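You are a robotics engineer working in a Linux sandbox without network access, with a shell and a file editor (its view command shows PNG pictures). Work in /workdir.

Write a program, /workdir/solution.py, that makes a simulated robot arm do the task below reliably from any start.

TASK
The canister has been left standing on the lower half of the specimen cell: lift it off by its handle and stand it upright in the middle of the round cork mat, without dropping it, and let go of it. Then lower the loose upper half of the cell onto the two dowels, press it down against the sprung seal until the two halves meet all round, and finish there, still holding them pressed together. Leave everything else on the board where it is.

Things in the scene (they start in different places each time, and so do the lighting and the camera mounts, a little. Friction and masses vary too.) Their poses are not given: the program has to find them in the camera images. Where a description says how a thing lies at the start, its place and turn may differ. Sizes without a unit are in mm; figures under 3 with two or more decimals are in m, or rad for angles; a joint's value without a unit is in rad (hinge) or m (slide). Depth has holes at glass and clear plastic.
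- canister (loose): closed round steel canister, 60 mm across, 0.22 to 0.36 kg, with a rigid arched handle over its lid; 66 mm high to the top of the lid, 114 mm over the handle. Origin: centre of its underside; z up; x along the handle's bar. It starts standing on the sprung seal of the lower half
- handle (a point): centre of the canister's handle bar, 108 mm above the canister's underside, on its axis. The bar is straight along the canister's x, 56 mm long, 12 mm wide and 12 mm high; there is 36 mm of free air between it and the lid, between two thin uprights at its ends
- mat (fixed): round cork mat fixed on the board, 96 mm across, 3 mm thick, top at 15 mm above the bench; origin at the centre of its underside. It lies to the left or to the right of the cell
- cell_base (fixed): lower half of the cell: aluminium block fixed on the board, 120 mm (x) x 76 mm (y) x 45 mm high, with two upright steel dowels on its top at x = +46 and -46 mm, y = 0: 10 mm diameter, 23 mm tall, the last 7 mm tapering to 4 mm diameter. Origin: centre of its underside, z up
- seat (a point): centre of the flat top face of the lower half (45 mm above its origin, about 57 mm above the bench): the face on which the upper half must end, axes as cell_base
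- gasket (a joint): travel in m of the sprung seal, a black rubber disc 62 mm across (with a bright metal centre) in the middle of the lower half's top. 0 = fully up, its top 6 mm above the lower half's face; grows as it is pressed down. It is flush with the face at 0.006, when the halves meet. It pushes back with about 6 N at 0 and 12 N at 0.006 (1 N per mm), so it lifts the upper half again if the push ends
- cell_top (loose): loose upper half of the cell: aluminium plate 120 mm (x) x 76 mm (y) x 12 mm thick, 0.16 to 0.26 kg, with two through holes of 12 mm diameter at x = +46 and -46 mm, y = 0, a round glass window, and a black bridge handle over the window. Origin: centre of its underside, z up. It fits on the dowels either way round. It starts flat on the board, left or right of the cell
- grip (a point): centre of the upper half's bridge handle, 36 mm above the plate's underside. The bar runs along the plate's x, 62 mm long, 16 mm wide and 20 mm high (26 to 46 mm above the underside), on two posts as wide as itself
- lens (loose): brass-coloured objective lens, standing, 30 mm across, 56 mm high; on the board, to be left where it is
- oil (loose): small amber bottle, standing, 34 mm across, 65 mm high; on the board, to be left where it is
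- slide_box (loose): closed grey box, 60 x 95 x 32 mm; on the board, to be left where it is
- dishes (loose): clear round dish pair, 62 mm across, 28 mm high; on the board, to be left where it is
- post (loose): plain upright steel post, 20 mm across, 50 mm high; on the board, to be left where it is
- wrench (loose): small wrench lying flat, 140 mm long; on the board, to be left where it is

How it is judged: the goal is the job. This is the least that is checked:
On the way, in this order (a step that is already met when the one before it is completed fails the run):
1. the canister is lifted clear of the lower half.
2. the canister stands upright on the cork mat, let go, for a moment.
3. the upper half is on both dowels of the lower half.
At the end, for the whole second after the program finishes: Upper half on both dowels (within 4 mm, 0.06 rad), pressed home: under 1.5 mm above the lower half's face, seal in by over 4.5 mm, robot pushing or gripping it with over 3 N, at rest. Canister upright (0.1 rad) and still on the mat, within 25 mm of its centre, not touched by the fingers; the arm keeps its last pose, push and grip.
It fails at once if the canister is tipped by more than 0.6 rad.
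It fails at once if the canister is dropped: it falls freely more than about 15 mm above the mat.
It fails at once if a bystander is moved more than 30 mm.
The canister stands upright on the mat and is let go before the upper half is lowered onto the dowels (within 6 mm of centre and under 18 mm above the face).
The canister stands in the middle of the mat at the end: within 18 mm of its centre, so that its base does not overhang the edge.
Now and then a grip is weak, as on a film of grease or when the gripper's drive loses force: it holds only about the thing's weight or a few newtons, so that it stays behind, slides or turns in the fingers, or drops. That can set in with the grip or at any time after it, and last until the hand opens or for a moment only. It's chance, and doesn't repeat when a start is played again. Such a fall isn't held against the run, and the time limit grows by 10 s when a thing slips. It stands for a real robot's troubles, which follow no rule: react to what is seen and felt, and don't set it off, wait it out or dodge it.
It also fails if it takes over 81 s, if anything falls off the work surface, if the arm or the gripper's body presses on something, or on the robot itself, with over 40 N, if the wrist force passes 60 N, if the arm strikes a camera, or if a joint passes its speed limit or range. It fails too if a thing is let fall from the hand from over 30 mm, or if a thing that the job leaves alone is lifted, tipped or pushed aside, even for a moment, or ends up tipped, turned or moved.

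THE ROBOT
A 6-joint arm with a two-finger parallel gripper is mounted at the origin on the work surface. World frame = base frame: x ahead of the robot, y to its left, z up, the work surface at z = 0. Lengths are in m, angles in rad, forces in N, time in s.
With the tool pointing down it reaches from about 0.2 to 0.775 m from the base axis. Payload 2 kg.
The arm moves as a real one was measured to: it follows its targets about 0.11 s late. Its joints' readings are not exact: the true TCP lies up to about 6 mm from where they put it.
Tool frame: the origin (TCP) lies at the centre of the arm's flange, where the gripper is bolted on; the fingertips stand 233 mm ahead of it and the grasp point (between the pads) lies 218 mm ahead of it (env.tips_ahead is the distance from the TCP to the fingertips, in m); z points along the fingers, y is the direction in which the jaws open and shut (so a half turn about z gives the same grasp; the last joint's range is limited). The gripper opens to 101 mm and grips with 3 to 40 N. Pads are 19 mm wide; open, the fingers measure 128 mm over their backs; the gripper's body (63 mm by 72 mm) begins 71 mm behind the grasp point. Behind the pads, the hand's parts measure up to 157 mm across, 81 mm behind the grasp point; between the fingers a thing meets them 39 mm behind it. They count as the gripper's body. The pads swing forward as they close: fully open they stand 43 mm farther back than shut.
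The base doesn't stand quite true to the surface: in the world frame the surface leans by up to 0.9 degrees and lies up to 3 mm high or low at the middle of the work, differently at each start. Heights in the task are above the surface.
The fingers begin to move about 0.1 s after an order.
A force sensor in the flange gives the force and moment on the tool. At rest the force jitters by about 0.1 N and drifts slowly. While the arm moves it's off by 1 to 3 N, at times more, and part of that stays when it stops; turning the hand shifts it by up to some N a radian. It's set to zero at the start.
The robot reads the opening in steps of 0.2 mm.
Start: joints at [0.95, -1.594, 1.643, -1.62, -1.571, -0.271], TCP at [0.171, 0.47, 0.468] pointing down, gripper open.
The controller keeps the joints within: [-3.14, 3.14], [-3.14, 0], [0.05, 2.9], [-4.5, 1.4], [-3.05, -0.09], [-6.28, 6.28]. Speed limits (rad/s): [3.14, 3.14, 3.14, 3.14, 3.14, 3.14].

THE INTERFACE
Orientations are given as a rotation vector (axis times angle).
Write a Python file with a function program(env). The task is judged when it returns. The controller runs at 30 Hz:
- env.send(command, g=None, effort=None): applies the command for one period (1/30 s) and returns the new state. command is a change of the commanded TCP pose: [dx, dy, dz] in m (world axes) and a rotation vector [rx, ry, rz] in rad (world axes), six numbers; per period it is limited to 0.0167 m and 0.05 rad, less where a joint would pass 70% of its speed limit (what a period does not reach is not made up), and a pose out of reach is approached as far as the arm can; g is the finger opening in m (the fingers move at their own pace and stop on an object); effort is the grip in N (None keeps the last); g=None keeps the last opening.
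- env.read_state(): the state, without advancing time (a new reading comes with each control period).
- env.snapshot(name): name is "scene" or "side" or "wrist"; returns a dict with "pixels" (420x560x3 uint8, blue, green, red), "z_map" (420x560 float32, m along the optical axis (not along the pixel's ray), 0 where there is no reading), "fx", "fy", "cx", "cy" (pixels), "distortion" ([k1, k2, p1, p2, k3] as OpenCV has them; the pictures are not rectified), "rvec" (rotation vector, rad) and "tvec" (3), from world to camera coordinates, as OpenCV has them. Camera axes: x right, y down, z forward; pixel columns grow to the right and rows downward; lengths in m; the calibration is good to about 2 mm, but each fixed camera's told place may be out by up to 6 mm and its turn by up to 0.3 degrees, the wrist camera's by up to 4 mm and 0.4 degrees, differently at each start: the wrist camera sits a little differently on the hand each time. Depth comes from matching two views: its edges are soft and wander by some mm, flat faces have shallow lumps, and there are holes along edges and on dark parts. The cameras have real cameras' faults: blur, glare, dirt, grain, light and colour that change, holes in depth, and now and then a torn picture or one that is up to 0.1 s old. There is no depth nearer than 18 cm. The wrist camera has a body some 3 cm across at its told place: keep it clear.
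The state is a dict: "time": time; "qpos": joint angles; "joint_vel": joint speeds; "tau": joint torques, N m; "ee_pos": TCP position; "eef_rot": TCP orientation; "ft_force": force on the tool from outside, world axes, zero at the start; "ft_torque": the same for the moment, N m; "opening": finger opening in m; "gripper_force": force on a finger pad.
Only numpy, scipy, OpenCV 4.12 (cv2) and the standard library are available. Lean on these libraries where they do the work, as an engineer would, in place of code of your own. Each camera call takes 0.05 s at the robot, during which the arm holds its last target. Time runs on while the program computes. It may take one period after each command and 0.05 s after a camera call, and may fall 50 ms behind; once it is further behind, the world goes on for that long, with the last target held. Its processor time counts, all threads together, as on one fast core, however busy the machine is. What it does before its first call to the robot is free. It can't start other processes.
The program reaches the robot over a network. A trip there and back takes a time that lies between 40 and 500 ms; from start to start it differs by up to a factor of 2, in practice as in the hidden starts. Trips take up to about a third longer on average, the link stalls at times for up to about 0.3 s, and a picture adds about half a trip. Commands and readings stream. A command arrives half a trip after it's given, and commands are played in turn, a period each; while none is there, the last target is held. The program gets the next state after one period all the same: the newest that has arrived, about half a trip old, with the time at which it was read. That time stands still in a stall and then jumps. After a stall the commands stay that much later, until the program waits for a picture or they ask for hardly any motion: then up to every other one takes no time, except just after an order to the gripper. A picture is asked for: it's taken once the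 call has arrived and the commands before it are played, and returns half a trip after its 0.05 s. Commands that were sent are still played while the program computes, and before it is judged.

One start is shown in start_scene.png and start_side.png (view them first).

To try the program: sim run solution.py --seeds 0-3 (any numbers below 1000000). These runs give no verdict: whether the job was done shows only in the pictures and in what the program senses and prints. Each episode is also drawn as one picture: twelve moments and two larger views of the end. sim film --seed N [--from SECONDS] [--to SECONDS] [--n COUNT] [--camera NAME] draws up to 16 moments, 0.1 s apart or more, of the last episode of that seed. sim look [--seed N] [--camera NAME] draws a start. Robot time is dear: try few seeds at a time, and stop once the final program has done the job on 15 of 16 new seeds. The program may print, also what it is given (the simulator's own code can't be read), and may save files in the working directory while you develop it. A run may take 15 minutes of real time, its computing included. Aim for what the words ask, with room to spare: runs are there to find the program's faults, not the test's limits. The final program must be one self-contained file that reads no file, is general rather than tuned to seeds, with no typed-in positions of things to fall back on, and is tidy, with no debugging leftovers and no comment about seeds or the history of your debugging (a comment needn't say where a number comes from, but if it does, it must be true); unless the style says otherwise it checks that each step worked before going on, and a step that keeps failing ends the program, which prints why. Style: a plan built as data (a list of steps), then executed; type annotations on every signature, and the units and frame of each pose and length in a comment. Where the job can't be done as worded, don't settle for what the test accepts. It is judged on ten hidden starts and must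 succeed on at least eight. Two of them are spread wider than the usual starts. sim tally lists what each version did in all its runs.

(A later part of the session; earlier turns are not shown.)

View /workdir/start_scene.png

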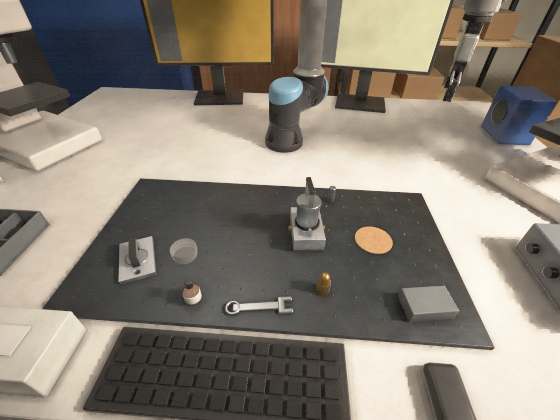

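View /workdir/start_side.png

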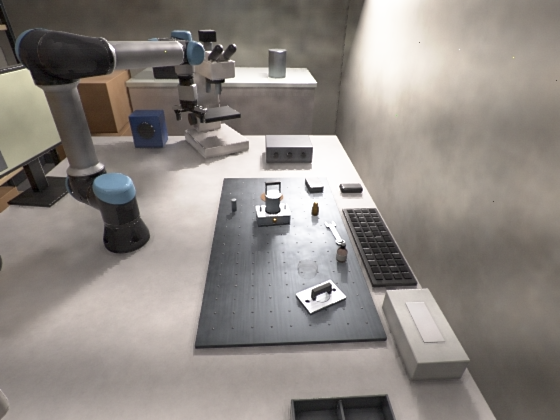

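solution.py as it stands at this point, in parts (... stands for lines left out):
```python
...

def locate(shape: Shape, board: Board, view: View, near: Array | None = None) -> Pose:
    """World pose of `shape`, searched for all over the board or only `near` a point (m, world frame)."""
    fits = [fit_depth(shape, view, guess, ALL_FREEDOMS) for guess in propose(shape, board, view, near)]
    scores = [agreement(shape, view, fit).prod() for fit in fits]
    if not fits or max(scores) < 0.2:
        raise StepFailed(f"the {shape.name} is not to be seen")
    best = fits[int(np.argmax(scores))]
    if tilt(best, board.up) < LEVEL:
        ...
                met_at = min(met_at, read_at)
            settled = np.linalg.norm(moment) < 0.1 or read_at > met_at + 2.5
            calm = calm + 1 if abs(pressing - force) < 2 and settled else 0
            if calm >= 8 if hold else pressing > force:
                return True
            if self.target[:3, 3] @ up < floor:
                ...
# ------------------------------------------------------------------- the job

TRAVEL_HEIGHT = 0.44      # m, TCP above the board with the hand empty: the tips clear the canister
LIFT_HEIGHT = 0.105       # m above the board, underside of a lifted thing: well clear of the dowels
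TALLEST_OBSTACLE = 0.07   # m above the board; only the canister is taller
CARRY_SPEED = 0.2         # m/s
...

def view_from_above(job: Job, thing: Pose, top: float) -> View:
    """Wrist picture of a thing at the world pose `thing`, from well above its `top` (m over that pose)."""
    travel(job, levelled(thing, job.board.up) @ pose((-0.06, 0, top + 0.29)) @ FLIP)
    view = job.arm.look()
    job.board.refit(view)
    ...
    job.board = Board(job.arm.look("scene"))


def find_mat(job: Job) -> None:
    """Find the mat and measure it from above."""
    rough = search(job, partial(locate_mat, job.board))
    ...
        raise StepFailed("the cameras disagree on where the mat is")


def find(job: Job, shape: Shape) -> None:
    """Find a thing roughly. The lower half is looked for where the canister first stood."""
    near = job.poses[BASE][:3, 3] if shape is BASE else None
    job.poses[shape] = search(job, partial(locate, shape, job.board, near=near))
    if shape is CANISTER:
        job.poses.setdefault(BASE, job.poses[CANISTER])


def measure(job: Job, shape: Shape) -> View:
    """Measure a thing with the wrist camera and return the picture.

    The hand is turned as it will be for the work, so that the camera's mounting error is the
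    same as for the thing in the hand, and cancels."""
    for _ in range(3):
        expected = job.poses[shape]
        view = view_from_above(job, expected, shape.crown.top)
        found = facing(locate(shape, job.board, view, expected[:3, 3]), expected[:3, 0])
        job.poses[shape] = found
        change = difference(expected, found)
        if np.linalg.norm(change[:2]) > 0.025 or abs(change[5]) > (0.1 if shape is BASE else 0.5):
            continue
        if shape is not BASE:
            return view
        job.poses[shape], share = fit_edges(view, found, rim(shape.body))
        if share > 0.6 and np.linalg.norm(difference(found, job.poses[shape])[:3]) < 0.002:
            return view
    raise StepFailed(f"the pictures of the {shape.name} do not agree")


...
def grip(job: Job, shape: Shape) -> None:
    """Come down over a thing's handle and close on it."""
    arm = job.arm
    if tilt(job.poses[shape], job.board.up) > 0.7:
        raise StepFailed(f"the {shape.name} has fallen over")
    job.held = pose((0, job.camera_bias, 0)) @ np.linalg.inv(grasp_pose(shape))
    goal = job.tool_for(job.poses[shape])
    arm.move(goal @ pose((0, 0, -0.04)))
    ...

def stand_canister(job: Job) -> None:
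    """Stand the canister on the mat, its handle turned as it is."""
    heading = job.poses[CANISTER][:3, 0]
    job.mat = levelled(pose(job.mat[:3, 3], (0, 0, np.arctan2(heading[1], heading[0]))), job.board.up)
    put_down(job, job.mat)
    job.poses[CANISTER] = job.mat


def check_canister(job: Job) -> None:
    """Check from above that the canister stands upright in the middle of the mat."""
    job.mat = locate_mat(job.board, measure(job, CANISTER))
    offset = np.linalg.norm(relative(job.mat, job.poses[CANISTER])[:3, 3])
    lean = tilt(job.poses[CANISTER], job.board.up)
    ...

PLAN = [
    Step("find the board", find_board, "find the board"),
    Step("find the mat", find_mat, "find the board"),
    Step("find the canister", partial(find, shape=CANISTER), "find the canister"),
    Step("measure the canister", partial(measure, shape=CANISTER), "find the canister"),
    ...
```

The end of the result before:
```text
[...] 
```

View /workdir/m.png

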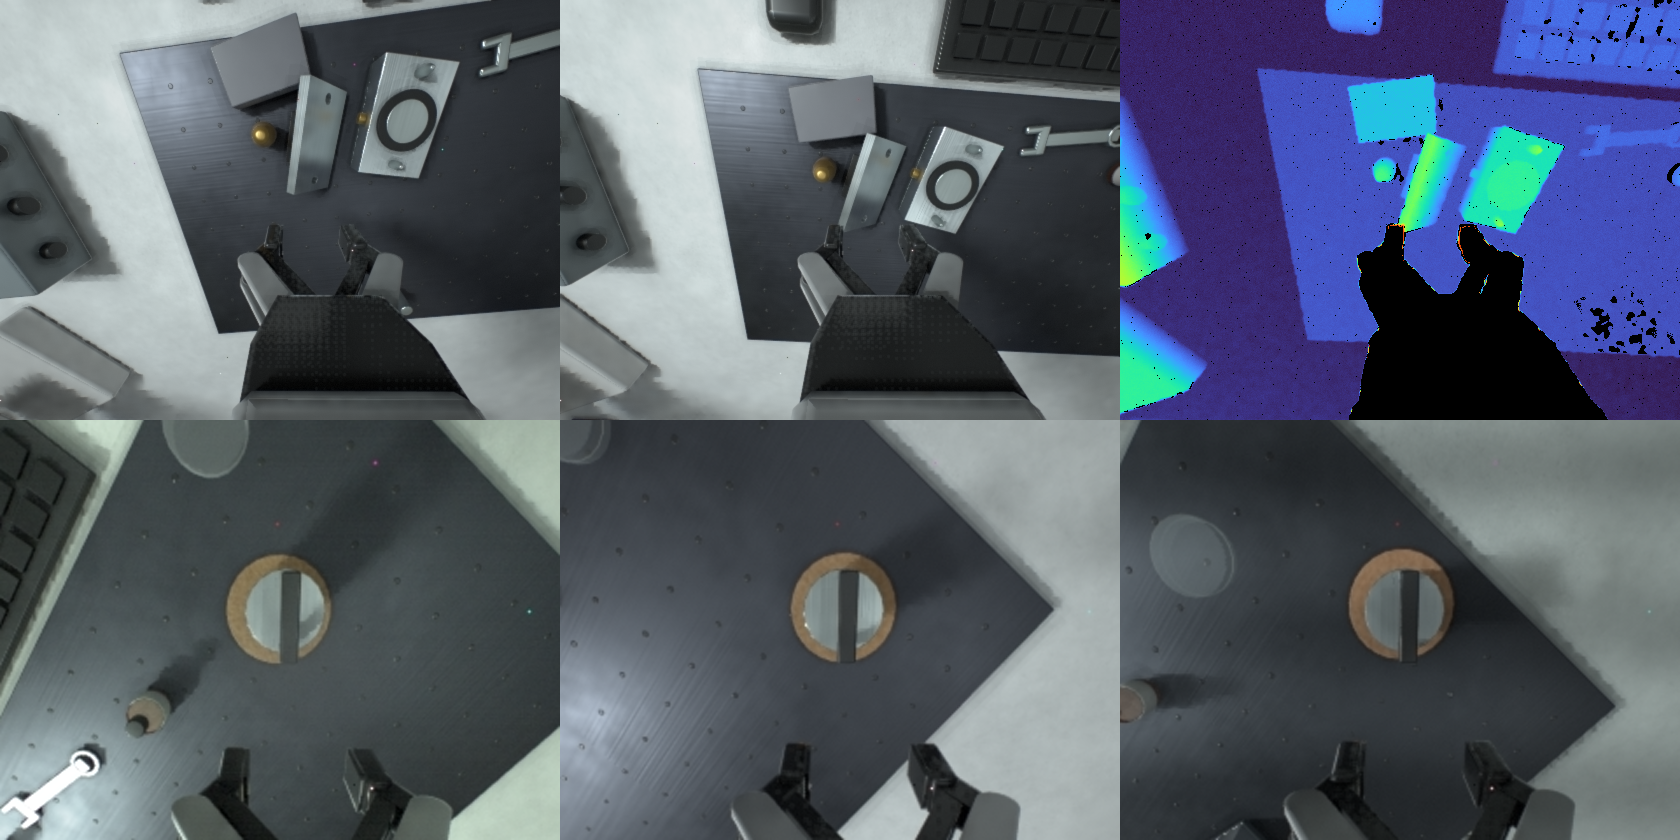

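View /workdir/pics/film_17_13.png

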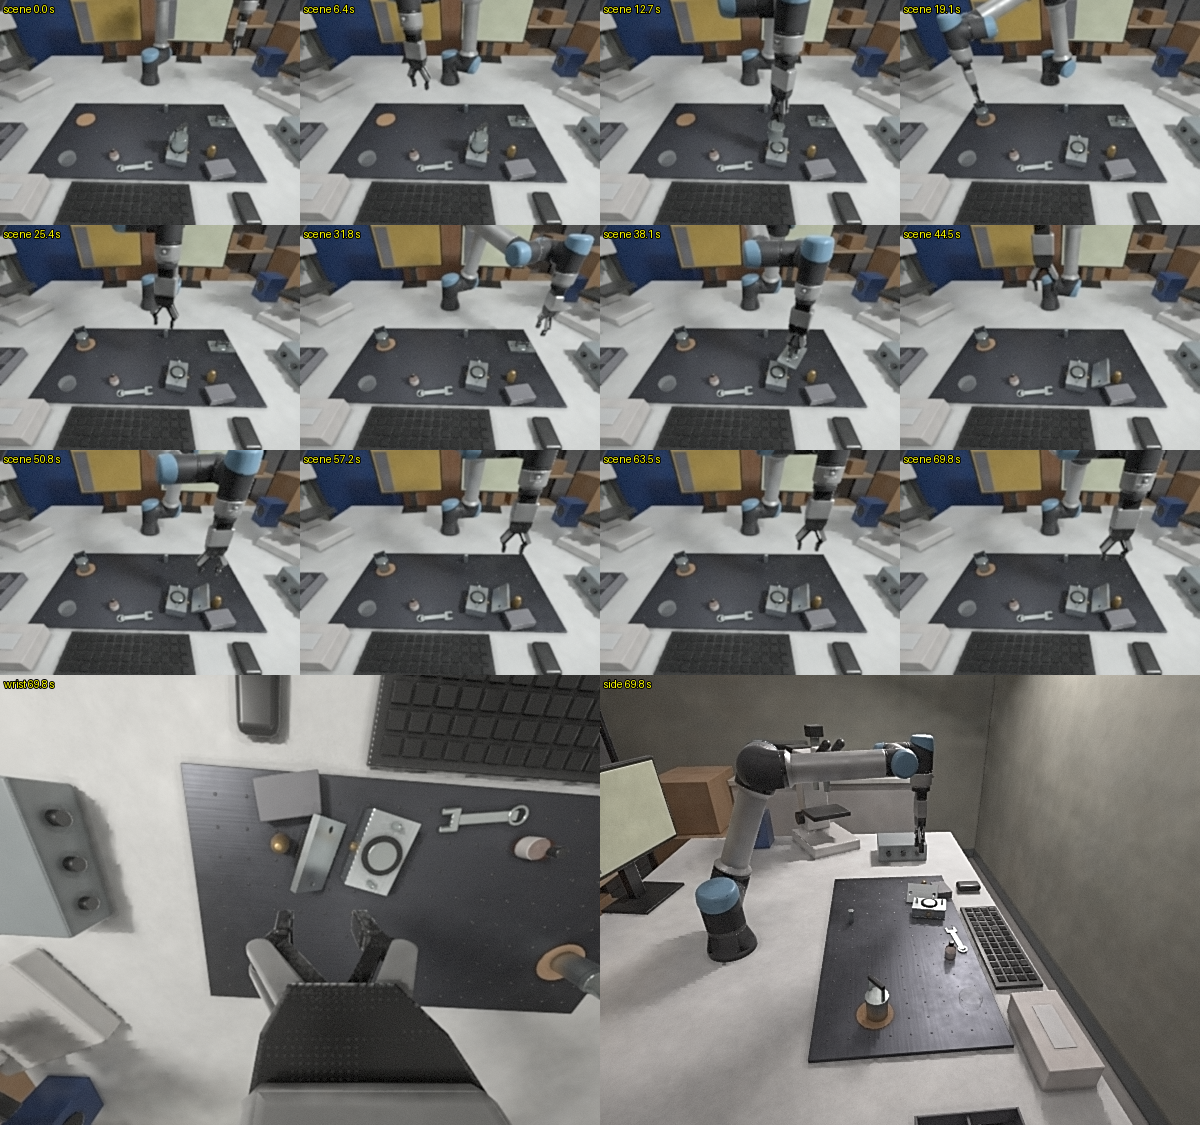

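```bash
cd /workdir; python3 - <<'E'
s=open('solution.py').read()
def rep(a,b):
    global s
    assert s.count(a)==1,(s.count(a),a)
    s=s.replace(a,b)
def between(a,b,new):
    global s
    i=s.index(a); j=s.index(b,i); s=s[:i]+new+s[j:]
between("def find_mat(","def measure(",'''def find(job: Job, shape: Shape) -> None:
    """Find a thing roughly. The lower half is looked for where it is known to be."""
    near = job.poses[BASE][:3, 3] if shape is BASE else None
    job.poses[shape] = search(job, partial(locate, shape, job.board, near=near))


def find_cell(job: Job) -> None:
    """Find the cell roughly, by the canister that stands on it."""
    find(job, CANISTER)
    job.poses[BASE] = job.at_height(job.poses[CANISTER], 0)


def as_canister(job: Job, position: Array) -> Pose:
    """Upright world pose at `position` (m, world frame) with the canister's heading."""
    heading = job.poses[CANISTER][:3, 0]
    return levelled(pose(position, (0, 0, np.arctan2(heading[1], heading[0]))), job.board.up)


def find_mat(job: Job) -> None:
    """Find the mat and measure it from above, the hand turned as it will be with the canister."""
    rough = as_canister(job, search(job, partial(locate_mat, job.board))[:3, 3])
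    job.mat = locate_mat(job.board, view_from_above(job, rough, TRAVEL_HEIGHT - VIEW_DISTANCE))
    if np.linalg.norm(difference(rough, job.mat)[:2]) > 0.06:
        raise StepFailed("the cameras disagree on where the mat is")


''')
between("    heading = job.poses[CANISTER][:3, 0]\n    job.mat","\n\ndef check_canister",'''    place = as_canister(job, job.mat[:3, 3])
    put_down(job, place)
    job.poses[CANISTER] = place
''')
rep("top + 0.29","top + VIEW_DISTANCE")
rep("LIFT_HEIGHT = ","VIEW_DISTANCE = 0.29      # m, TCP above a thing's top: just beyond the wrist camera's blind range\nLIFT_HEIGHT = ")
rep('''    Step("find the mat", find_mat''','''    Step("find the cell", find_cell, "find the board"),
    Step("find the mat", find_mat''')
rep('''        if shape is not BASE:
            return view
''','''        if agreement(shape, view, found).prod() < 0.45:
            continue
        if shape is not BASE:
            return view
''')
rep('''    fits = [fit_depth(shape, view, guess, ALL_FREEDOMS) for guess in propose(shape, board, view, near)]
''','''    fits = [fit_depth(shape, view, guess, ALL_FREEDOMS) for guess in propose(shape, board, view, near)]
    fits = [fit for fit in fits if board.local(fit[:3, 3])[2] > -0.01 and tilt(fit, board.up) < 0.7]
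''')
rep('''f"the {shape.name} is not to be seen")''','''f"the {shape.name} is not to be seen right way up")''')
rep('''    if tilt(job.poses[shape], job.board.up) > 0.7:
        raise StepFailed(f"the {shape.name} has fallen over")
''','')
rep("if calm >= 8 if hold else pressing > force:","if (calm >= 8) if hold else (pressing > force):")
open('solution.py','w').write(s)
E
sed -i 's/PLAN\[14\]/PLAN[15]/g' inject_tail.py; cat solution.py; awk 'length>120' solution.py
```

```bash
cd /workdir; sed -n 215,480p solution.py
```

```text
"""Move the canister to the cork mat, then close the specimen cell and hold it pressed.

Conventions: lengths in m, angles in rad, forces in N, times in s. A Pose is a 4x4
matrix that takes a thing's own frame to the world (= robot base) frame, unless its
comment names another frame. "Up" is the normal of the board, which leans a little.
"""
from __future__ import annotations

from dataclasses import dataclass, field
from functools import partial
from typing import Any, Callable

import cv2
import numpy as np
from scipy import ndimage
from scipy.optimize import least_squares
from scipy.spatial.transform import Rotation

Array = np.ndarray
Pose = np.ndarray


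class StepFailed(Exception):
    """A step's check did not pass; the message says why."""


class Dropped(StepFailed):
    """The thing being carried has left the hand."""


# ------------------------------------------------------------------ geometry

def pose(position: Any = (0, 0, 0), rotvec: Any = (0, 0, 0)) -> Pose:
    """Pose from a position (m) and a rotation vector (rad), both in the parent frame."""
    result = np.eye(4)
    result[:3, :3] = Rotation.from_rotvec(np.array(rotvec, float)).as_matrix()
    result[:3, 3] = position
    return result


def transform(frame: Pose, points: Array) -> Array:
    """Points (m) given in `frame`, expressed in that frame's parent."""
    return points @ frame[:3, :3].T + frame[:3, 3]


def relative(frame: Pose, other: Pose) -> Pose:
    """The pose `other` expressed in `frame`."""
    return np.linalg.inv(frame) @ other


def shifted(frame: Pose, offset: Array) -> Pose:
    """`frame` moved by `offset` (m, world axes)."""
    return pose(offset) @ frame


def difference(start: Pose, end: Pose) -> Array:
    """Translation (m) and rotation vector (rad) from `start` to `end`, in world axes."""
    turn = Rotation.from_matrix(end[:3, :3] @ start[:3, :3].T).as_rotvec()
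    return np.r_[end[:3, 3] - start[:3, 3], turn]


def advanced(start: Pose, change: Array) -> Pose:
    """`start` after a `change` as `difference` gives it."""
    result = pose(rotvec=change[3:]) @ start
    result[:3, 3] = start[:3, 3] + change[:3]
    return result


def tilt(frame: Pose, up: Array) -> float:
    """Angle (rad) between the frame's z and the unit vector `up`."""
    return float(np.arccos(np.clip(frame[:3, 2] @ up, -1, 1)))


def levelled(frame: Pose, up: Array) -> Pose:
    """`frame` turned about its origin so that its z is the unit vector `up`."""
    turn = Rotation.align_vectors([up], [frame[:3, 2]])[0].as_rotvec()
    return advanced(frame, np.r_[0, 0, 0, turn])


def facing(frame: Pose, direction: Array) -> Pose:
    """`frame`, or its half turn about z: the one whose x lies nearer to `direction`."""
    return frame if frame[:2, 0] @ direction[:2] >= 0 else frame @ pose(rotvec=(0, 0, np.pi))


# -------------------------------------------------------------------- shapes

@dataclass(frozen=True)
class Solid:
    """A box, or an upright cylinder, in its thing's frame."""
    centre: tuple[float, float, float]  # m
    size: tuple[float, float, float]    # m, full extents along x, y, z
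    round: bool = False

    def distance(self, points: Array) -> Array:
        """Signed distance (m) of points (m, thing's frame) from the surface."""
        local, half = points - self.centre, np.array(self.size) / 2
        excess = np.abs(local) - half
        if self.round:
            excess = np.c_[np.hypot(local[:, 0], local[:, 1]) - half[0], excess[:, 2]]
        return np.linalg.norm(np.maximum(excess, 0), axis=1) + np.minimum(excess.max(axis=1), 0)

    @property
    def top(self) -> float:
        """Height (m) of the upper face above the thing's underside."""
        return self.centre[2] + self.size[2] / 2

    def covers(self, plan: Array, margin: float = 0.0) -> Array:
        """Which points (x, y in m, thing's frame) lie within `margin` (m) of the footprint."""
        return self.distance(np.c_[plan, np.full(len(plan), self.centre[2])]) <= margin


@dataclass(frozen=True)
class Shape:
    """A thing with a broad body and, centred on top of it, a crown (handle bar or seal)."""
    name: str
    body: Solid
    crown: Solid
    details: tuple[Solid, ...]

    def distance(self, points: Array) -> Array:
        """Signed distance (m) of points (m, thing's frame) from the surface."""
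        return np.min([s.distance(points) for s in (self.body, self.crown, *self.details)], axis=0)

    def samples(self) -> tuple[Array, Array, Array]:
        """Points (m, thing's frame) on the crown's top, on the body's top, and round the body."""
        axis = np.arange(-0.076, 0.077, 0.004)
        plan = np.stack(np.meshgrid(axis, axis), -1).reshape(-1, 2)
        crown = plan[self.crown.covers(plan, -0.001)]
        body = plan[self.body.covers(plan, -0.003) & ~self.crown.covers(plan, 0.006)]
        around = plan[self.body.covers(plan, 0.014) & ~self.body.covers(plan, 0.007)]
        return tuple(np.c_[p, np.full(len(p), z)][::1 + len(p) // 70] for p, z in
                     ((crown, self.crown.top), (body, self.body.top), (around, self.body.top)))


CANISTER = Shape("canister", Solid((0, 0, 0.033), (0.060, 0.060, 0.066), True),
                 Solid((0, 0, 0.108), (0.056, 0.012, 0.012)),
                 tuple(Solid((x, 0, 0.084), (0.005, 0.012, 0.036)) for x in (-0.0255, 0.0255)))
PLATE = Shape("upper half", Solid((0, 0, 0.006), (0.120, 0.076, 0.012)),
              Solid((0, 0, 0.036), (0.062, 0.016, 0.020)),
              tuple(Solid((x, 0, 0.019), (0.008, 0.016, 0.014)) for x in (-0.027, 0.027)))
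BASE = Shape("lower half", Solid((0, 0, 0.0225), (0.120, 0.076, 0.045)),
             Solid((0, 0, 0.048), (0.062, 0.062, 0.006), True),
             tuple(Solid((x, 0, 0.055), (0.010, 0.010, 0.020), True) for x in (-0.046, 0.046)))

MAT_RADIUS = 0.048    # m
MAT_HEIGHT = 0.003    # m, its top above the board
DOWEL_HEIGHT = 0.023  # m above the lower half's face
SEAL_TRAVEL = 0.006   # m


# ---------------------------------------------------------------- perception

class View:
    """One camera picture with its calibration and its depth as world points."""

    def __init__(self, shot: dict[str, Any]) -> None:
        self.pixels = shot["pixels"].astype(np.float32)
        self.depth = shot["z_map"]                          # m along the optical axis
        self.to_camera = pose(shot["tvec"], shot["rvec"])   # world frame -> camera frame
        self.matrix = np.array([[shot["fx"], 0, shot["cx"]], [0, shot["fy"], shot["cy"]], [0, 0, 1]])
        self.distortion = np.array(shot["distortion"], float)
        rows, columns = np.nonzero(self.depth > 0)
        rays = cv2.undistortPoints(np.c_[columns, rows].astype(np.float32)[:, None],
                                   self.matrix, self.distortion)[:, 0]
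        local = np.c_[rays, np.ones(len(rays))] * self.depth[rows, columns, None]
        self.points = transform(np.linalg.inv(self.to_camera), local)  # m, world frame
        self.colours = self.pixels[rows, columns]

    def sample(self, image: Array, points: Array, interpolation: int = cv2.INTER_LINEAR) -> Array:
        """Values of `image` where world points (m, rows x columns x 3) appear; NaN outside it."""
        local = transform(self.to_camera, points.reshape(-1, 3))
        spots = cv2.projectPoints(local, np.zeros(3), np.zeros(3), self.matrix, self.distortion)[0]
        spots = spots.reshape(*points.shape[:2], 2).astype(np.float32)
        return cv2.remap(image, spots, None, interpolation, borderValue=float("nan"))

    def depth_errors(self, points: Array) -> Array:
        """How far (m) the seen surface lies behind each world point (m); NaN if unknown."""
        seen = self.sample(self.depth, points[None], cv2.INTER_NEAREST)[0]
        return np.where(seen > 0, seen - transform(self.to_camera, points)[:, 2], np.nan)


def fit_plane(points: Array) -> Pose:
    """World pose of the dominant, nearly level plane in `points` (m), origin over the base's."""
    points = points[::1 + len(points) // 4000]
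    design = np.c_[points[:, :2], np.ones(len(points))]
    fit = least_squares(lambda k: design @ k - points[:, 2], [0, 0, np.median(points[:, 2])],
                        jac=lambda k: design.copy(), loss="cauchy", f_scale=0.0015).x
    normal = np.r_[-fit[:2], 1]
    return levelled(pose((0, 0, fit[2])), normal / np.linalg.norm(normal))


class Board:
    """The board's plane and extent, and maps of what is on it, in the board's frame."""
    CELL = 0.004                   # m, side of a map cell
    CORNER = np.array([0.1, -0.7])  # m, where the maps start; they span the arm's reach ahead
    CELLS = (200, 350)
    TALLEST = 0.19                 # m; anything higher is the arm

    def __init__(self, view: View) -> None:
        points, brightness = view.points, view.colours.mean(axis=1)
        low = (np.abs(points[:, 2]) < 0.04) & self.cells(points)[1]
        dark = cv2.threshold(brightness[low].astype(np.uint8), 0, 1, cv2.THRESH_OTSU)[1].ravel() == 0
        self.frame = fit_plane(points[low][dark])
        self.extent = np.ones(self.CELLS, bool)
        flat = ndimage.binary_closing(np.abs(self.heights(view)) < 0.004, iterations=2)
        labels, count = ndimage.label(ndimage.binary_opening(flat, iterations=4))
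        if count == 0:
            raise StepFailed("the board is not to be seen")
        largest = np.argwhere(labels == 1 + np.argmax(np.bincount(labels.ravel())[1:]))
        outline = cv2.convexHull(largest[:, ::-1].astype(np.int32))
        self.extent = cv2.fillConvexPoly(np.zeros(self.CELLS, np.uint8), outline, 1) > 0

    @property
    def up(self) -> Array:
        """Unit normal of the board, world axes."""
        return self.frame[:3, 2]

    def local(self, points: Array) -> Array:
        """World points (m) in the board's frame, whose z is the height above the board."""
        return transform(np.linalg.inv(self.frame), points)

    def cells(self, points: Array) -> tuple[tuple[Array, Array], Array]:
        """Map indices of points (m, board frame), and which of them fall on the map."""
        index = np.rint((points[..., :2] - self.CORNER) / self.CELL).astype(int)
        inside = np.all((index >= 0) & (index < self.CELLS), axis=-1)
        index[~inside] = 0
        return (index[..., 0], index[..., 1]), inside

    def places(self, mask: Array) -> Array:
        """Positions (x, y in m, board frame) of the map cells set in `mask`."""
        return np.argwhere(mask) * self.CELL + self.CORNER

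    def within(self, point: Array, radius: float) -> Array:
        """Mask of the map cells within `radius` (m) of a point (m, world frame), seen from above."""
        row, column = (self.local(point)[:2] - self.CORNER) / self.CELL
        rows, columns = np.ogrid[:self.CELLS[0], :self.CELLS[1]]
        return (rows - row) ** 2 + (columns - column) ** 2 < (radius / self.CELL) ** 2

    def heights(self, view: View) -> Array:
        """Map of the greatest height (m) above the board; NaN where nothing was seen."""
        points = self.local(view.points)
        points = points[self.cells(points)[1] & (points[:, 2] < self.TALLEST)]
        result = np.full(self.CELLS, -np.inf)
        np.maximum.at(result, self.cells(points)[0], points[:, 2])
        return np.where(np.isfinite(result), result, np.nan)

    def refit(self, view: View) -> None:
        """Measure the plane anew in `view`, so that it shares that camera's errors."""
        points = self.local(view.points)
        index, inside = self.cells(points)
        chosen = inside & self.extent[index] & (np.abs(points[:, 2]) < 0.02)
        if chosen.sum() > 2000:
            self.frame = fit_plane(view.points[chosen])


def propose(shape: Shape, board: Board, view: View, near: Array | None) -> list[Pose]:
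    """World poses at which `shape`, standing level, best matches the height map.

    With `near` (m, world frame) only its surroundings are searched."""
    heights = board.heights(view)
    filled = np.nan_to_num(heights)
    if near is None:
        ridge = ndimage.white_tophat(ndimage.grey_closing(filled, size=3), size=9)
        wanted = board.extent & (ridge > 0.015)
    else:
        wanted = board.within(near, 0.04)
    wanted &= filled > shape.crown.top - 0.012
    spots, tops = board.places(wanted), filled[wanted]
    yaws = np.arange(0, np.pi, np.pi / 18)
    scores = np.zeros((len(yaws), len(spots)))
    for part, samples in enumerate(shape.samples()):
        for row, yaw in enumerate(yaws):
            turned = transform(pose(rotvec=(0, 0, yaw)), samples)
            seen = heights[board.cells(spots[:, None] + turned[:, :2])[0]]
            error = seen - (tops[:, None] - shape.crown.top + samples[:, 2])
            match = np.clip(-error / 0.008, 0, 1) if part == 2 else np.clip(1.2 - np.abs(error) / 0.010, 0, 1)
            scores[row] += np.nan_to_num(match, nan=0.4).mean(axis=1)
    proposals = []
    while scores.size and scores.max() > 1.2 and len(proposals) < 3:
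        row, best = np.unravel_index(np.argmax(scores), scores.shape)
        proposals.append(board.frame @ pose((*spots[best], tops[best] - shape.crown.top), (0, 0, yaws[row])))
        scores[:, np.linalg.norm(spots - spots[best], axis=1) < 0.03] = 0
    return proposals


def fit_depth(shape: Shape, view: View, guess: Pose, freedoms: tuple[int, ...]) -> Pose:
    """World pose near `guess` that fits the depth points.

    `freedoms` picks what may change from x, y, z and the turns about them (thing's frame)."""
    cloud = view.points[np.linalg.norm(view.points - guess[:3, 3], axis=1) < 0.14]
    pivot = pose((0, 0, shape.body.top))

    def change(values: Array) -> Pose:
        full = np.zeros(6)
        full[list(freedoms)] = values
        return pivot @ pose(full[:3], full[3:]) @ np.linalg.inv(pivot)

    for band in (0.012, 0.006):  # m from the surface, within which points count
        points = transform(np.linalg.inv(guess), cloud)
        points = points[(np.abs(shape.distance(points)) < band) & (points[:, 2] > 0.006)]
        if len(points) < 60:
            break
        points = points[::1 + len(points) // 1500]
        fit = least_squares(lambda v: shape.distance(transform(np.linalg.inv(change(v)), points)),
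                            np.zeros(len(freedoms)), loss="soft_l1", f_scale=0.001, max_nfev=15,
                            x_scale=np.array([1, 1, 1, 20, 20, 20])[list(freedoms)] * 0.005, ftol=1e-4)
        guess = guess @ change(fit.x)
    return guess


def agreement(shape: Shape, view: View, frame: Pose) -> Array:
    """From 0 to 1, how well the depth bears out each set of samples of `shape` at the world pose `frame`."""
    shares = []
    for part, samples in enumerate(shape.samples()):
        errors = view.depth_errors(transform(frame, samples))
        good = errors > 0.005 if part == 2 else np.abs(errors) < 0.006
        unhidden = errors > -0.006
        shares.append(good.sum() / max(unhidden.sum(), 0.2 * len(samples)))
    return np.array(shares)
< truncated lines 320-598 >
...o be."""
    near = job.poses[BASE][:3, 3] if shape is BASE else None
    job.poses[shape] = search(job, partial(locate, shape, job.board, near=near))


def find_cell(job: Job) -> None:
    """Find the cell roughly, by the canister that stands on it."""
    find(job, CANISTER)
    job.poses[BASE] = job.at_height(job.poses[CANISTER], 0)


def as_canister(job: Job, position: Array) -> Pose:
    """Upright world pose at `position` (m, world frame) with the canister's heading."""
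    heading = job.poses[CANISTER][:3, 0]
    return levelled(pose(position, (0, 0, np.arctan2(heading[1], heading[0]))), job.board.up)


def find_mat(job: Job) -> None:
    """Find the mat and measure it from above, the hand turned as it will be with the canister."""
    rough = as_canister(job, search(job, partial(locate_mat, job.board))[:3, 3])
    job.mat = locate_mat(job.board, view_from_above(job, rough, TRAVEL_HEIGHT - VIEW_DISTANCE))
    if np.linalg.norm(difference(rough, job.mat)[:2]) > 0.06:
        raise StepFailed("the cameras disagree on where the mat is")


def measure(job: Job, shape: Shape) -> View:
    """Measure a thing with the wrist camera and return the picture.

    The hand is turned as it will be for the work, so that the camera's mounting error is the
    same as for the thing in the hand, and cancels."""
    for _ in range(3):
        expected = job.poses[shape]
        view = view_from_above(job, expected, shape.crown.top)
        found = facing(locate(shape, job.board, view, expected[:3, 3]), expected[:3, 0])
        job.poses[shape] = found
        change = difference(expected, found)
        if np.linalg.norm(change[:2]) > 0.025 or abs(change[5]) > (0.1 if shape is BASE else 0.5):
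            continue
        if agreement(shape, view, found).prod() < 0.45:
            continue
        if shape is not BASE:
            return view
        job.poses[shape], share = fit_edges(view, found, rim(shape.body))
        if share > 0.6 and np.linalg.norm(difference(found, job.poses[shape])[:3]) < 0.002:
            return view
    raise StepFailed(f"the pictures of the {shape.name} do not agree")


def grasp_pose(shape: Shape) -> Pose:
    """Pose of the TCP in the thing's frame with the pads on the middle of its handle."""
    return pose((0, 0, shape.crown.centre[2] + GRASP_AHEAD - 0.002)) @ FLIP


def check_firm(job: Job) -> None:
    """Fail unless the pads press on the held thing about as hard as ordered."""
    check_held(job)
    if job.arm.state["gripper_force"] < EFFORT / 2:
        raise StepFailed(f"the grip on the {job.holding.name} is weak")


def check_held(job: Job) -> None:
    """Fail if the fingers have closed on nothing."""
    shape = job.holding
    if job.arm.state["opening"] < shape.crown.size[1] / 2:
        job.holding = None
        raise Dropped(f"the {shape.name} slipped out of the fingers")


def close_on(job: Job, shape: Shape) -> None:
    """Close the fingers and check that they hold the handle firmly."""
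    opening, force = job.arm.fingers(0.0), job.arm.state["gripper_force"]
    if abs(opening - shape.crown.size[1]) > 0.004 or force < EFFORT / 2:
        raise StepFailed(f"no firm grip on the {shape.name} ({opening * 1000:.1f} mm, {force:.0f} N)")
    job.holding = shape


def grip(job: Job, shape: Shape) -> None:
    """Come down over a thing's handle and close on it."""
    arm = job.arm
    job.held = pose((0, job.camera_bias, 0)) @ np.linalg.inv(grasp_pose(shape))
    goal = job.tool_for(job.poses[shape])
    arm.move(goal @ pose((0, 0, -0.04)))
    tare = arm.wrench()

    def unobstructed() -> None:
        if (arm.wrench() - tare)[2] > 10:
            arm.move(goal @ pose((0, 0, -0.04)))
            raise StepFailed(f"the fingers met something on the way to the {shape.name}")

    arm.move(goal, 0.08, unobstructed)
    arm.settle()
    close_on(job, shape)


def measure_held(job: Job) -> float:
    """Measure the thing in the hand with the wrist camera.

    Returns how far (m) it has slid or swung in the fingers, or infinity if it is not to be seen."""
    shape, view, tcp = job.holding, job.arm.look(), job.arm.tcp
    job.arm.step(job.arm.target)
    check_held(job)
    expected, handle = tcp @ job.held, pose(shape.crown.centre)
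    slips = [(slide, swing) for swing in (0, -0.3, 0.3, -0.6, 0.6) for slide in (0, -0.014)]  # m, rad
    for slide, swing in slips:
        guess = expected @ handle @ pose((0, 0, slide), (0, swing, 0)) @ np.linalg.inv(handle)
        seen = fit_depth(shape, view, guess, ALL_FREEDOMS)
        if agreement(shape, view, seen)[1] > 0.7:
            break
    else:
        return np.inf
    swung = tilt(seen, expected[:3, 2]) * shape.body.size[0] / 2
    if swung < SLIP:  # too little for the depth to tell
        swung = 0.0
        seen = fit_depth(shape, view, expected @ pose(relative(expected, seen)[:3, 3]), (0, 1, 2))
    if shape is PLATE:
        edges = rim(shape.body)
        refined, share = fit_edges(view, seen, edges[edges[:, 0] > 0])  # the hand hides the rest
        if share > 0.6:
            seen = refined
    job.held = relative(tcp, seen)
    return swung + abs(relative(expected, seen)[2, 3])


def lift(job: Job) -> None:
    """Lift the gripped thing straight up and check that it came along without slipping."""
    arm = job.arm
    rise = max(LIFT_HEIGHT - job.height(arm.target @ job.held), 0.04)
    arm.move(shifted(arm.target, job.board.up * rise), 0.15, partial(check_firm, job))
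    arm.settle()
    if measure_held(job) > SLIP:
        raise StepFailed(f"the {job.holding.name} is slipping in the fingers")
    check_firm(job)
    job.camera_bias = float(transform(job.held, np.array(job.holding.crown.centre))[1])


def carry_heights(job: Job, route: Array) -> Array:
    """Heights (m above the board) for the held thing's underside along `route` (m, world frame).

    The thing goes as low as is safe, so that it has little way to fall."""
    board, body = job.board, job.holding.body
    unseen = ndimage.binary_opening(np.isnan(job.terrain), iterations=1)
    terrain = np.where(unseen, TALLEST_OBSTACLE, np.minimum(np.nan_to_num(job.terrain), TALLEST_OBSTACLE))
    if job.holding is not CANISTER:
        canister = job.poses[CANISTER]
        terrain[board.within(canister[:3, 3], 0.035)] = job.height(canister) + CANISTER.crown.top
    reach = (body.size[0] if body.round else np.hypot(*body.size[:2])) / 2 + 0.02
    needed = np.array([max(terrain[board.within(point, reach)].max(), 0.008) + 0.025 for point in route])
    needed[0] = max(needed[0], board.local(route[0])[2])
    along = np.linalg.norm(route - route[0], axis=1)
    ramped = np.max(needed - 1.5 * np.abs(along[:, None] - along), axis=1)
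    return ndimage.gaussian_filter1d(ramped, 1, mode="nearest")


def carry(job: Job, place: Pose, gap: float) -> None:
    """Carry the held thing to `gap` (m) above the world pose `place`."""
    arm, watch = job.arm, partial(check_held, job)
    start = arm.target @ job.held
    distance = np.linalg.norm(difference(start, place)[:2])
    if distance > 0.01:
        route = np.linspace(start[:3, 3], job.at_height(place, job.height(start))[:3, 3], int(distance / 0.006) + 2)
        heights = carry_heights(job, route)
        if heights[0] > job.height(start) + 0.003:
            arm.move(job.tool_for(job.at_height(start, heights[0])), 0.15, watch)
        heights[0] = job.height(arm.target @ job.held)
        heights = np.maximum(heights, min(heights[0], heights[-1]))
        detour = np.outer(heights - np.linspace(heights[0], heights[-1], len(heights)), job.board.up)
        arm.move(job.tool_for(job.at_height(place, heights[-1])), CARRY_SPEED, watch, detour)
    arm.move(job.tool_for(place, gap), 0.15, watch)
    arm.settle()


def let_go(job: Job) -> None:
    """Open the fingers and draw them back along the tool's axis until they are clear."""
    job.holding = None
    if job.arm.fingers(OPENING) < OPENING - 0.005:
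        raise StepFailed("the fingers do not open")
    job.arm.move(job.arm.target @ pose((0, 0, -0.045)), 0.2)


def put_down(job: Job, place: Pose) -> None:
    """Carry the held thing to the world pose `place`, lower it until it is borne, and let go."""
    arm = job.arm
    above = relative(place, arm.target @ job.held)[:3, 3]
    hover = float(np.clip(np.linalg.norm(above), 0.003, 0.025))
    carry(job, place, hover)
    gap = float(np.clip(measure_held(job), 0.003, hover))  # the more it has slipped, the longer it feels its way
    arm.move(job.tool_for(place, gap), 0.06, partial(check_held, job))
    arm.settle()
    borne = arm.push(job.held, job.board.up, arm.mean_wrench(), gap + 0.008, 4.0)
    if not borne:
        print(f"the {job.holding.name} was not felt to touch down")
    let_go(job)


def stand_canister(job: Job) -> None:
    """Stand the canister on the mat, its handle turned as it is."""
    place = as_canister(job, job.mat[:3, 3])
    put_down(job, place)
    job.poses[CANISTER] = place


def check_canister(job: Job) -> None:
    """Check from above that the canister stands upright in the middle of the mat."""
    job.mat = locate_mat(job.board, measure(job, CANISTER))
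    offset = np.linalg.norm(relative(job.mat, job.poses[CANISTER])[:3, 3])
    lean = tilt(job.poses[CANISTER], job.board.up)
    if offset > OFF_CENTRE or lean > 0.1:
        raise StepFailed(f"the canister is {offset * 1000:.0f} mm off the mat's centre and leans {lean:.2f} rad")
    print(f"the canister stands {offset * 1000:.1f} mm from the mat's centre")


def gap_to_seat(job: Job) -> float:
    """Height (m) of the held upper half above the lower half's face."""
    return float(relative(job.seat, job.arm.tcp @ job.held)[2, 3])


def thread(job: Job) -> None:
    """Line the upper half up over the dowels and lower it until they are through its holes."""
    arm = job.arm
    carry(job, job.seat, DOWEL_HEIGHT + 0.025)
    if not any(np.isfinite(measure_held(job)) for _ in range(2)):
        raise StepFailed("the upper half is not to be seen in the hand")
    arm.move(job.tool_for(job.seat, DOWEL_HEIGHT + 0.001), 0.08, partial(check_held, job))
    arm.settle()
    job.tare = arm.mean_wrench()
    blocked = arm.push(job.held, job.board.up, job.tare, DOWEL_HEIGHT - SEAL_TRAVEL, 16.0)
    check_held(job)
    if blocked and gap_to_seat(job) > SEAL_TRAVEL + 0.003:
        raise StepFailed("the upper half does not go onto the dowels")


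def regrip_on_dowels(job: Job) -> None:
    """Let the upper half rest on the seal and take its handle anew."""
    arm = job.arm
    job.holding = None
    arm.fingers(0.03)
    job.held = pose((0, job.camera_bias, 0)) @ np.linalg.inv(grasp_pose(PLATE))
    arm.move(job.tool_for(job.seat, SEAL_TRAVEL), 0.05)
    arm.settle()
    close_on(job, PLATE)


def press(job: Job) -> None:
    """Press the upper half home, and check by force and by sight that it is there."""
    arm = job.arm
    for attempt in range(3):
        if attempt:
            print("the upper half is not held home; gripping it anew")
            regrip_on_dowels(job)
        if not arm.push(job.held, job.board.up, job.tare, gap_to_seat(job) + 0.005, PRESS_FORCE, hold=True):
            continue
        if measure_held(job) > SLIP:
            continue
        offset = relative(job.seat, arm.tcp @ job.held)[:3, 3]
        force = (arm.mean_wrench() - job.tare)[:3] @ job.board.up
        firm = force > PRESS_FORCE - 5 and arm.state["gripper_force"] > EFFORT / 2
        if firm and np.linalg.norm(offset[:2]) < 0.003 and offset[2] < 0.0012:
            print(f"pressed home with {force:.0f} N, gap seen {offset[2] * 1000:.1f} mm")
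            return
    raise StepFailed("the halves do not meet")


def free_hand(job: Job) -> None:
    """After a failed step: put back whatever is still held, open the hand and raise it."""
    if job.holding:
        try:
            put_down(job, job.poses[job.holding])
        except Dropped as failure:
            print(f"putting it back: {failure}")
    if job.arm.state["opening"] < OPENING - 0.005:
        let_go(job)
    if job.board and job.height(job.arm.target) < TRAVEL_HEIGHT:
        job.arm.move(job.at_height(job.arm.target, TRAVEL_HEIGHT))


# ------------------------------------------------------------------ the plan

@dataclass(frozen=True)
class Step:
    """One step of the plan. `run` raises StepFailed if its check does not pass."""
    name: str
    run: Callable[[Job], Any]
    if_failed: str                 # name of the step to go on from after a failure
    if_dropped: str | None = None  # the same, if the carried thing has left the hand


PLAN = [
    Step("find the board", find_board, "find the board"),
    Step("find the cell", find_cell, "find the board"),
    Step("find the mat", find_mat, "find the board"),
    Step("find the canister", partial(find, shape=CANISTER), "find the canister"),
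    Step("measure the canister", partial(measure, shape=CANISTER), "find the canister"),
    Step("grip the canister", partial(grip, shape=CANISTER), "measure the canister"),
    Step("lift the canister", lift, "measure the canister"),
    Step("stand the canister on the mat", stand_canister, "find the canister"),
    Step("check the canister", check_canister, "find the canister"),
    Step("find the lower half", partial(find, shape=BASE), "find the lower half"),
    Step("measure the lower half", partial(measure, shape=BASE), "find the lower half"),
    Step("find the upper half", partial(find, shape=PLATE), "find the upper half"),
    Step("measure the upper half", partial(measure, shape=PLATE), "find the upper half"),
    Step("grip the upper half", partial(grip, shape=PLATE), "measure the upper half"),
    Step("lift the upper half", lift, "measure the upper half"),
    Step("lower it onto the dowels", thread, "measure the lower half", if_dropped="find the upper half"),
    Step("press it home", press, "find the upper half"),
]
MAX_FAILURES = 3  # of any one step


def program(env: Any) -> None:
    """Execute the plan; a step that keeps failing ends the program."""
    job = Job(Arm(env))
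    names = [step.name for step in PLAN]
    failures = dict.fromkeys(names, 0)
    index = 0
    while index < len(PLAN):
        step = PLAN[index]
        try:
            step.run(job)
            index += 1
        except StepFailed as failure:
            print(f"{job.arm.state['time']:.1f} s, {step.name}: {failure}")
            failures[step.name] += 1
            try:
                free_hand(job)
            except StepFailed as obstacle:
                print(f"stopped, the hand cannot be freed: {obstacle}")
                return
            if failures[step.name] >= MAX_FAILURES:
                print(f"stopped, '{step.name}' keeps failing: {failure}")
                return
            dropped = isinstance(failure, Dropped) and step.if_dropped
            index = names.index(step.if_dropped if dropped else step.if_failed)
    print(f"done after {job.arm.state['time']:.1f} s")
```

```text
        """Unit normal of the board, world axes."""
        return self.frame[:3, 2]

    def local(self, points: Array) -> Array:
        """World points (m) in the board's frame, whose z is the height above the board."""
        return transform(np.linalg.inv(self.frame), points)

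    def cells(self, points: Array) -> tuple[tuple[Array, Array], Array]:
        """Map indices of points (m, board frame), and which of them fall on the map."""
        index = np.rint((points[..., :2] - self.CORNER) / self.CELL).astype(int)
        inside = np.all((index >= 0) & (index < self.CELLS), axis=-1)
        index[~inside] = 0
        return (index[..., 0], index[..., 1]), inside

    def places(self, mask: Array) -> Array:
        """Positions (x, y in m, board frame) of the map cells set in `mask`."""
        return np.argwhere(mask) * self.CELL + self.CORNER

    def within(self, point: Array, radius: float) -> Array:
        """Mask of the map cells within `radius` (m) of a point (m, world frame), seen from above."""
        row, column = (self.local(point)[:2] - self.CORNER) / self.CELL
        rows, columns = np.ogrid[:self.CELLS[0], :self.CELLS[1]]
        return (rows - row) ** 2 + (columns - column) ** 2 < (radius / self.CELL) ** 2

    def heights(self, view: View) -> Array:
        """Map of the greatest height (m) above the board; NaN where nothing was seen."""
        points = self.local(view.points)
        points = points[self.cells(points)[1] & (points[:, 2] < self.TALLEST)]
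        result = np.full(self.CELLS, -np.inf)
        np.maximum.at(result, self.cells(points)[0], points[:, 2])
        return np.where(np.isfinite(result), result, np.nan)

    def refit(self, view: View) -> None:
        """Measure the plane anew in `view`, so that it shares that camera's errors."""
        points = self.local(view.points)
        index, inside = self.cells(points)
        chosen = inside & self.extent[index] & (np.abs(points[:, 2]) < 0.02)
        if chosen.sum() > 2000:
            self.frame = fit_plane(view.points[chosen])


def propose(shape: Shape, board: Board, view: View, near: Array | None) -> list[Pose]:
    """World poses at which `shape`, standing level, best matches the height map.

    With `near` (m, world frame) only its surroundings are searched."""
    heights = board.heights(view)
    filled = np.nan_to_num(heights)
    if near is None:
        ridge = ndimage.white_tophat(ndimage.grey_closing(filled, size=3), size=9)
        wanted = board.extent & (ridge > 0.015)
    else:
        wanted = board.within(near, 0.04)
    wanted &= filled > shape.crown.top - 0.012
    spots, tops = board.places(wanted), filled[wanted]
    yaws = np.arange(0, np.pi, np.pi / 18)
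    scores = np.zeros((len(yaws), len(spots)))
    for part, samples in enumerate(shape.samples()):
        for row, yaw in enumerate(yaws):
            turned = transform(pose(rotvec=(0, 0, yaw)), samples)
            seen = heights[board.cells(spots[:, None] + turned[:, :2])[0]]
            error = seen - (tops[:, None] - shape.crown.top + samples[:, 2])
            match = np.clip(-error / 0.008, 0, 1) if part == 2 else np.clip(1.2 - np.abs(error) / 0.010, 0, 1)
            scores[row] += np.nan_to_num(match, nan=0.4).mean(axis=1)
    proposals = []
    while scores.size and scores.max() > 1.2 and len(proposals) < 3:
        row, best = np.unravel_index(np.argmax(scores), scores.shape)
        proposals.append(board.frame @ pose((*spots[best], tops[best] - shape.crown.top), (0, 0, yaws[row])))
        scores[:, np.linalg.norm(spots - spots[best], axis=1) < 0.03] = 0
    return proposals


def fit_depth(shape: Shape, view: View, guess: Pose, freedoms: tuple[int, ...]) -> Pose:
    """World pose near `guess` that fits the depth points.

    `freedoms` picks what may change from x, y, z and the turns about them (thing's frame)."""
    cloud = view.points[np.linalg.norm(view.points - guess[:3, 3], axis=1) < 0.14]
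    pivot = pose((0, 0, shape.body.top))

    def change(values: Array) -> Pose:
        full = np.zeros(6)
        full[list(freedoms)] = values
        return pivot @ pose(full[:3], full[3:]) @ np.linalg.inv(pivot)

    for band in (0.012, 0.006):  # m from the surface, within which points count
        points = transform(np.linalg.inv(guess), cloud)
        points = points[(np.abs(shape.distance(points)) < band) & (points[:, 2] > 0.006)]
        if len(points) < 60:
            break
        points = points[::1 + len(points) // 1500]
        fit = least_squares(lambda v: shape.distance(transform(np.linalg.inv(change(v)), points)),
                            np.zeros(len(freedoms)), loss="soft_l1", f_scale=0.001, max_nfev=15,
                            x_scale=np.array([1, 1, 1, 20, 20, 20])[list(freedoms)] * 0.005, ftol=1e-4)
        guess = guess @ change(fit.x)
    return guess


def agreement(shape: Shape, view: View, frame: Pose) -> Array:
    """From 0 to 1, how well the depth bears out each set of samples of `shape` at the world pose `frame`."""
    shares = []
    for part, samples in enumerate(shape.samples()):
        errors = view.depth_errors(transform(frame, samples))
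        good = errors > 0.005 if part == 2 else np.abs(errors) < 0.006
        unhidden = errors > -0.006
        shares.append(good.sum() / max(unhidden.sum(), 0.2 * len(samples)))
    return np.array(shares)


ALL_FREEDOMS = (0, 1, 2, 3, 4, 5)
LEVEL_FREEDOMS = (0, 1, 2, 5)
LEVEL = 0.06  # rad; a thing seen to lean less than this is taken to stand flat


def locate(shape: Shape, board: Board, view: View, near: Array | None = None) -> Pose:
    """World pose of `shape`, searched for all over the board or only `near` a point (m, world frame)."""
    fits = [fit_depth(shape, view, guess, ALL_FREEDOMS) for guess in propose(shape, board, view, near)]
    fits = [fit for fit in fits if board.local(fit[:3, 3])[2] > -0.01 and tilt(fit, board.up) < 0.7]
    scores = [agreement(shape, view, fit).prod() for fit in fits]
    if not fits or max(scores) < 0.2:
        raise StepFailed(f"the {shape.name} is not to be seen right way up")
    best = fits[int(np.argmax(scores))]
    if tilt(best, board.up) < LEVEL:
        best = fit_depth(shape, view, levelled(best, board.up), LEVEL_FREEDOMS)
    return best


def rim(body: Solid) -> Array:
    """Samples of a box's upper edges: rows of x, y, z (m, thing's frame) and the outward normal's x, y."""
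    x, y = body.size[0] / 2, body.size[1] / 2
    return np.array([(t, s * y, body.top, 0, s) for s in (-1, 1) for t in np.arange(0.004 - x, x - 0.003, 0.002)]
                    + [(s * x, t, body.top, s, 0) for s in (-1, 1) for t in np.arange(0.004 - y, y - 0.003, 0.002)])


def fit_edges(view: View, guess: Pose, edges: Array) -> tuple[Pose, float]:
    """World pose, slid and turned in its own plane, that lays `edges` on the picture's edges.

    Also returns the share of the samples that then lie within 0.8 mm of an edge."""
    grey = cv2.GaussianBlur(np.sqrt(view.pixels.mean(axis=2)), (0, 0), 0.6)
    points, normals = edges[:, :3], np.c_[edges[:, 3:], np.zeros(len(edges))]
    design = np.c_[edges[:, 3:], np.cross(points, normals)[:, 2], np.ones(len(edges))]
    for reach in (0.005, 0.003, 0.002):  # m searched on each side of an edge
        offsets = np.arange(-reach, reach + 1e-6, 0.0001)
        probes = transform(guess, points[:, None] + offsets[:, None] * normals[:, None])
        profiles = np.nan_to_num(view.sample(grey, probes, cv2.INTER_CUBIC))
        slopes = ndimage.gaussian_filter1d(profiles, 3, axis=1, order=1, mode="nearest")
        found = offsets[np.argmax(np.abs(slopes), axis=1)]
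        fit = least_squares(lambda k: np.r_[design @ k - found, k[3]], np.zeros(4), loss="cauchy",
                            f_scale=reach / 6, x_scale=(0.001, 0.001, 0.02, 0.001))
        guess = guess @ pose((*fit.x[:2], 0), (0, 0, fit.x[2]))
    return guess, float(np.mean(np.abs(fit.fun) < 0.0008))


def locate_mat(board: Board, view: View) -> Pose:
    """World pose of the centre of the mat's top: the flat disc that is redder than its surroundings."""
    total, count = np.zeros(board.CELLS), np.zeros(board.CELLS)
    points = board.local(view.points)
    flat = board.cells(points)[1] & (np.abs(points[:, 2] - MAT_HEIGHT) < 0.012)
    index = board.cells(points[flat])[0]
    blue, _, red = view.colours[flat].T
    np.add.at(total, index, (red - blue) / (red + blue + 60))
    np.add.at(count, index, 1)
    axis = np.arange(-17, 18) * board.CELL
    radius = np.hypot(*np.meshgrid(axis, axis))
    kernels = (radius < MAT_RADIUS, (radius >= MAT_RADIUS) & (radius < MAT_RADIUS + 0.016))
    disc, ring = (cv2.filter2D(total, -1, kernel * 1.0) / np.maximum(cv2.filter2D(count, -1, kernel * 1.0), 150)
                  for kernel in kernels)
    contrast = np.where(board.extent, disc - ring, 0)
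    if contrast.max() < 0.05:
        raise StepFailed("the mat is not to be seen")
    centre = board.places(contrast > 0.85 * contrast.max()).mean(axis=0)
    return board.frame @ pose((*centre, MAT_HEIGHT))


# ----------------------------------------------------------------------- arm

PERIOD = 1 / 30       # s
GRASP_AHEAD = 0.218   # m from the TCP to the grasp point, along the tool's z
OPENING = 0.05        # m between the pads when they go over a handle
EFFORT = 40.0         # N
TURN_SPEED = 1.1      # rad/s
ACCELERATION = 1.2    # m/s^2
SOFTNESS = 7e-5       # m/s per N with which the hand gives way in contact
TURN_SOFTNESS = 0.02  # rad/s per N m, likewise
FLIP = pose(rotvec=(np.pi, 0, 0))  # the tool's axes in the frame of an upright thing


def deadband(values: Array, width: Any) -> Array:
    """`values` moved towards zero by `width`, in their own unit."""
    return np.sign(values) * np.maximum(np.abs(values) - width, 0)


class Arm:
    """Motion, gripper and force sensing; keeps track of the commanded TCP pose."""

    def __init__(self, env: Any) -> None:
        self.env = env
        self.state = env.read_state()
        self.target = self.tcp  # world pose last commanded

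    @property
    def tcp(self) -> Pose:
        """World pose of the TCP as last read."""
        return pose(self.state["ee_pos"], self.state["eef_rot"])

    def step(self, target: Pose, opening: float | None = None) -> None:
        """Command the world pose `target`, and the `opening` (m) if given, for one period."""
        self.state = self.env.send(difference(self.target, target), opening, EFFORT)
        self.target = target

    def move(self, goal: Pose, speed: float = 0.35, watch: Callable[[], None] | None = None,
             detour: Array | None = None) -> None:
        """Go to the world pose `goal`, at most at `speed` (m/s), calling `watch` each period.

        The way is straight, but for `detour`: evenly spaced offsets from it (m, world axes)."""
        start, change = self.target, difference(self.target, goal)
        detour = np.zeros((2, 3)) if detour is None else detour
        way = np.linspace(np.zeros(6), change, len(detour)) + np.c_[detour, np.zeros_like(detour)]
        legs = np.diff(way, axis=0)
        lengths, turns = np.linalg.norm(legs[:, :3], axis=1), np.linalg.norm(legs[:, 3:], axis=1)
        clock = np.r_[0, np.cumsum(np.maximum(lengths / speed, turns / TURN_SPEED) + 1e-6)]  # s at full speed
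        duration = max(np.pi / 2 * clock[-1], np.pi * np.sqrt(lengths.sum() / (2 * ACCELERATION)), 0.2)
        for phase in np.linspace(0, np.pi, int(duration / PERIOD) + 2)[1:]:
            moment = clock[-1] * (1 - np.cos(phase)) / 2
            self.step(advanced(start, np.array([np.interp(moment, clock, axis) for axis in way.T])))
            if watch:
                watch()

    def settle(self) -> None:
        """Wait until the arm has come to rest at its target."""
        for _ in range(45):
            self.step(self.target)
            error = difference(self.tcp, self.target)
            if np.linalg.norm(error[:3]) < 0.0007 and np.abs(self.state["joint_vel"]).max() < 0.006:
                return
        self.target = self.tcp
        if np.linalg.norm(error[:3]) > 0.003:
            raise StepFailed("the arm did not reach its target")

    def wrench(self) -> Array:
        """Force (N) and moment (N m, about the TCP) on the tool as last read, world axes."""
        return np.r_[self.state["ft_force"], self.state["ft_torque"]]

    def mean_wrench(self) -> Array:
        """`wrench`, averaged over a few periods at rest."""
        readings = []
        for _ in range(5):
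            self.step(self.target)
            readings.append(self.wrench())
        return np.mean(readings, axis=0)

    def push(self, held: Pose, up: Array, tare: Array, travel: float, force: float, hold: bool = False) -> bool:
        """Lower the held thing (pose in the tool frame) by at most `travel` (m), giving way sideways.

        Returns whether it met `force` (N over the wrench `tare`, along `up`). With `hold` it goes
        on until that force is steady and the thing lies flat. The target never runs far ahead of
        the arm's reported position, which bounds the force however late the readings are."""
        lead = 0.0007 + force / 40000  # m
        floor = self.target[:3, 3] @ up - travel
        calm, met_at = 0, np.inf
        for _ in range(int((6 + travel / 0.003) / PERIOD)):
            read_at, load = self.state["time"], self.wrench() - tare
            thing = self.target @ held
            pressing = load[:3] @ up
            sideways = deadband(load[:3] - pressing * up, 1.5)
            moment = deadband(load[3:] + np.cross(self.target[:3, 3] - thing[:3, 3], load[:3]), (0.3, 0.3, 0.08))
            if pressing > force - 2:
                met_at = min(met_at, read_at)
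```

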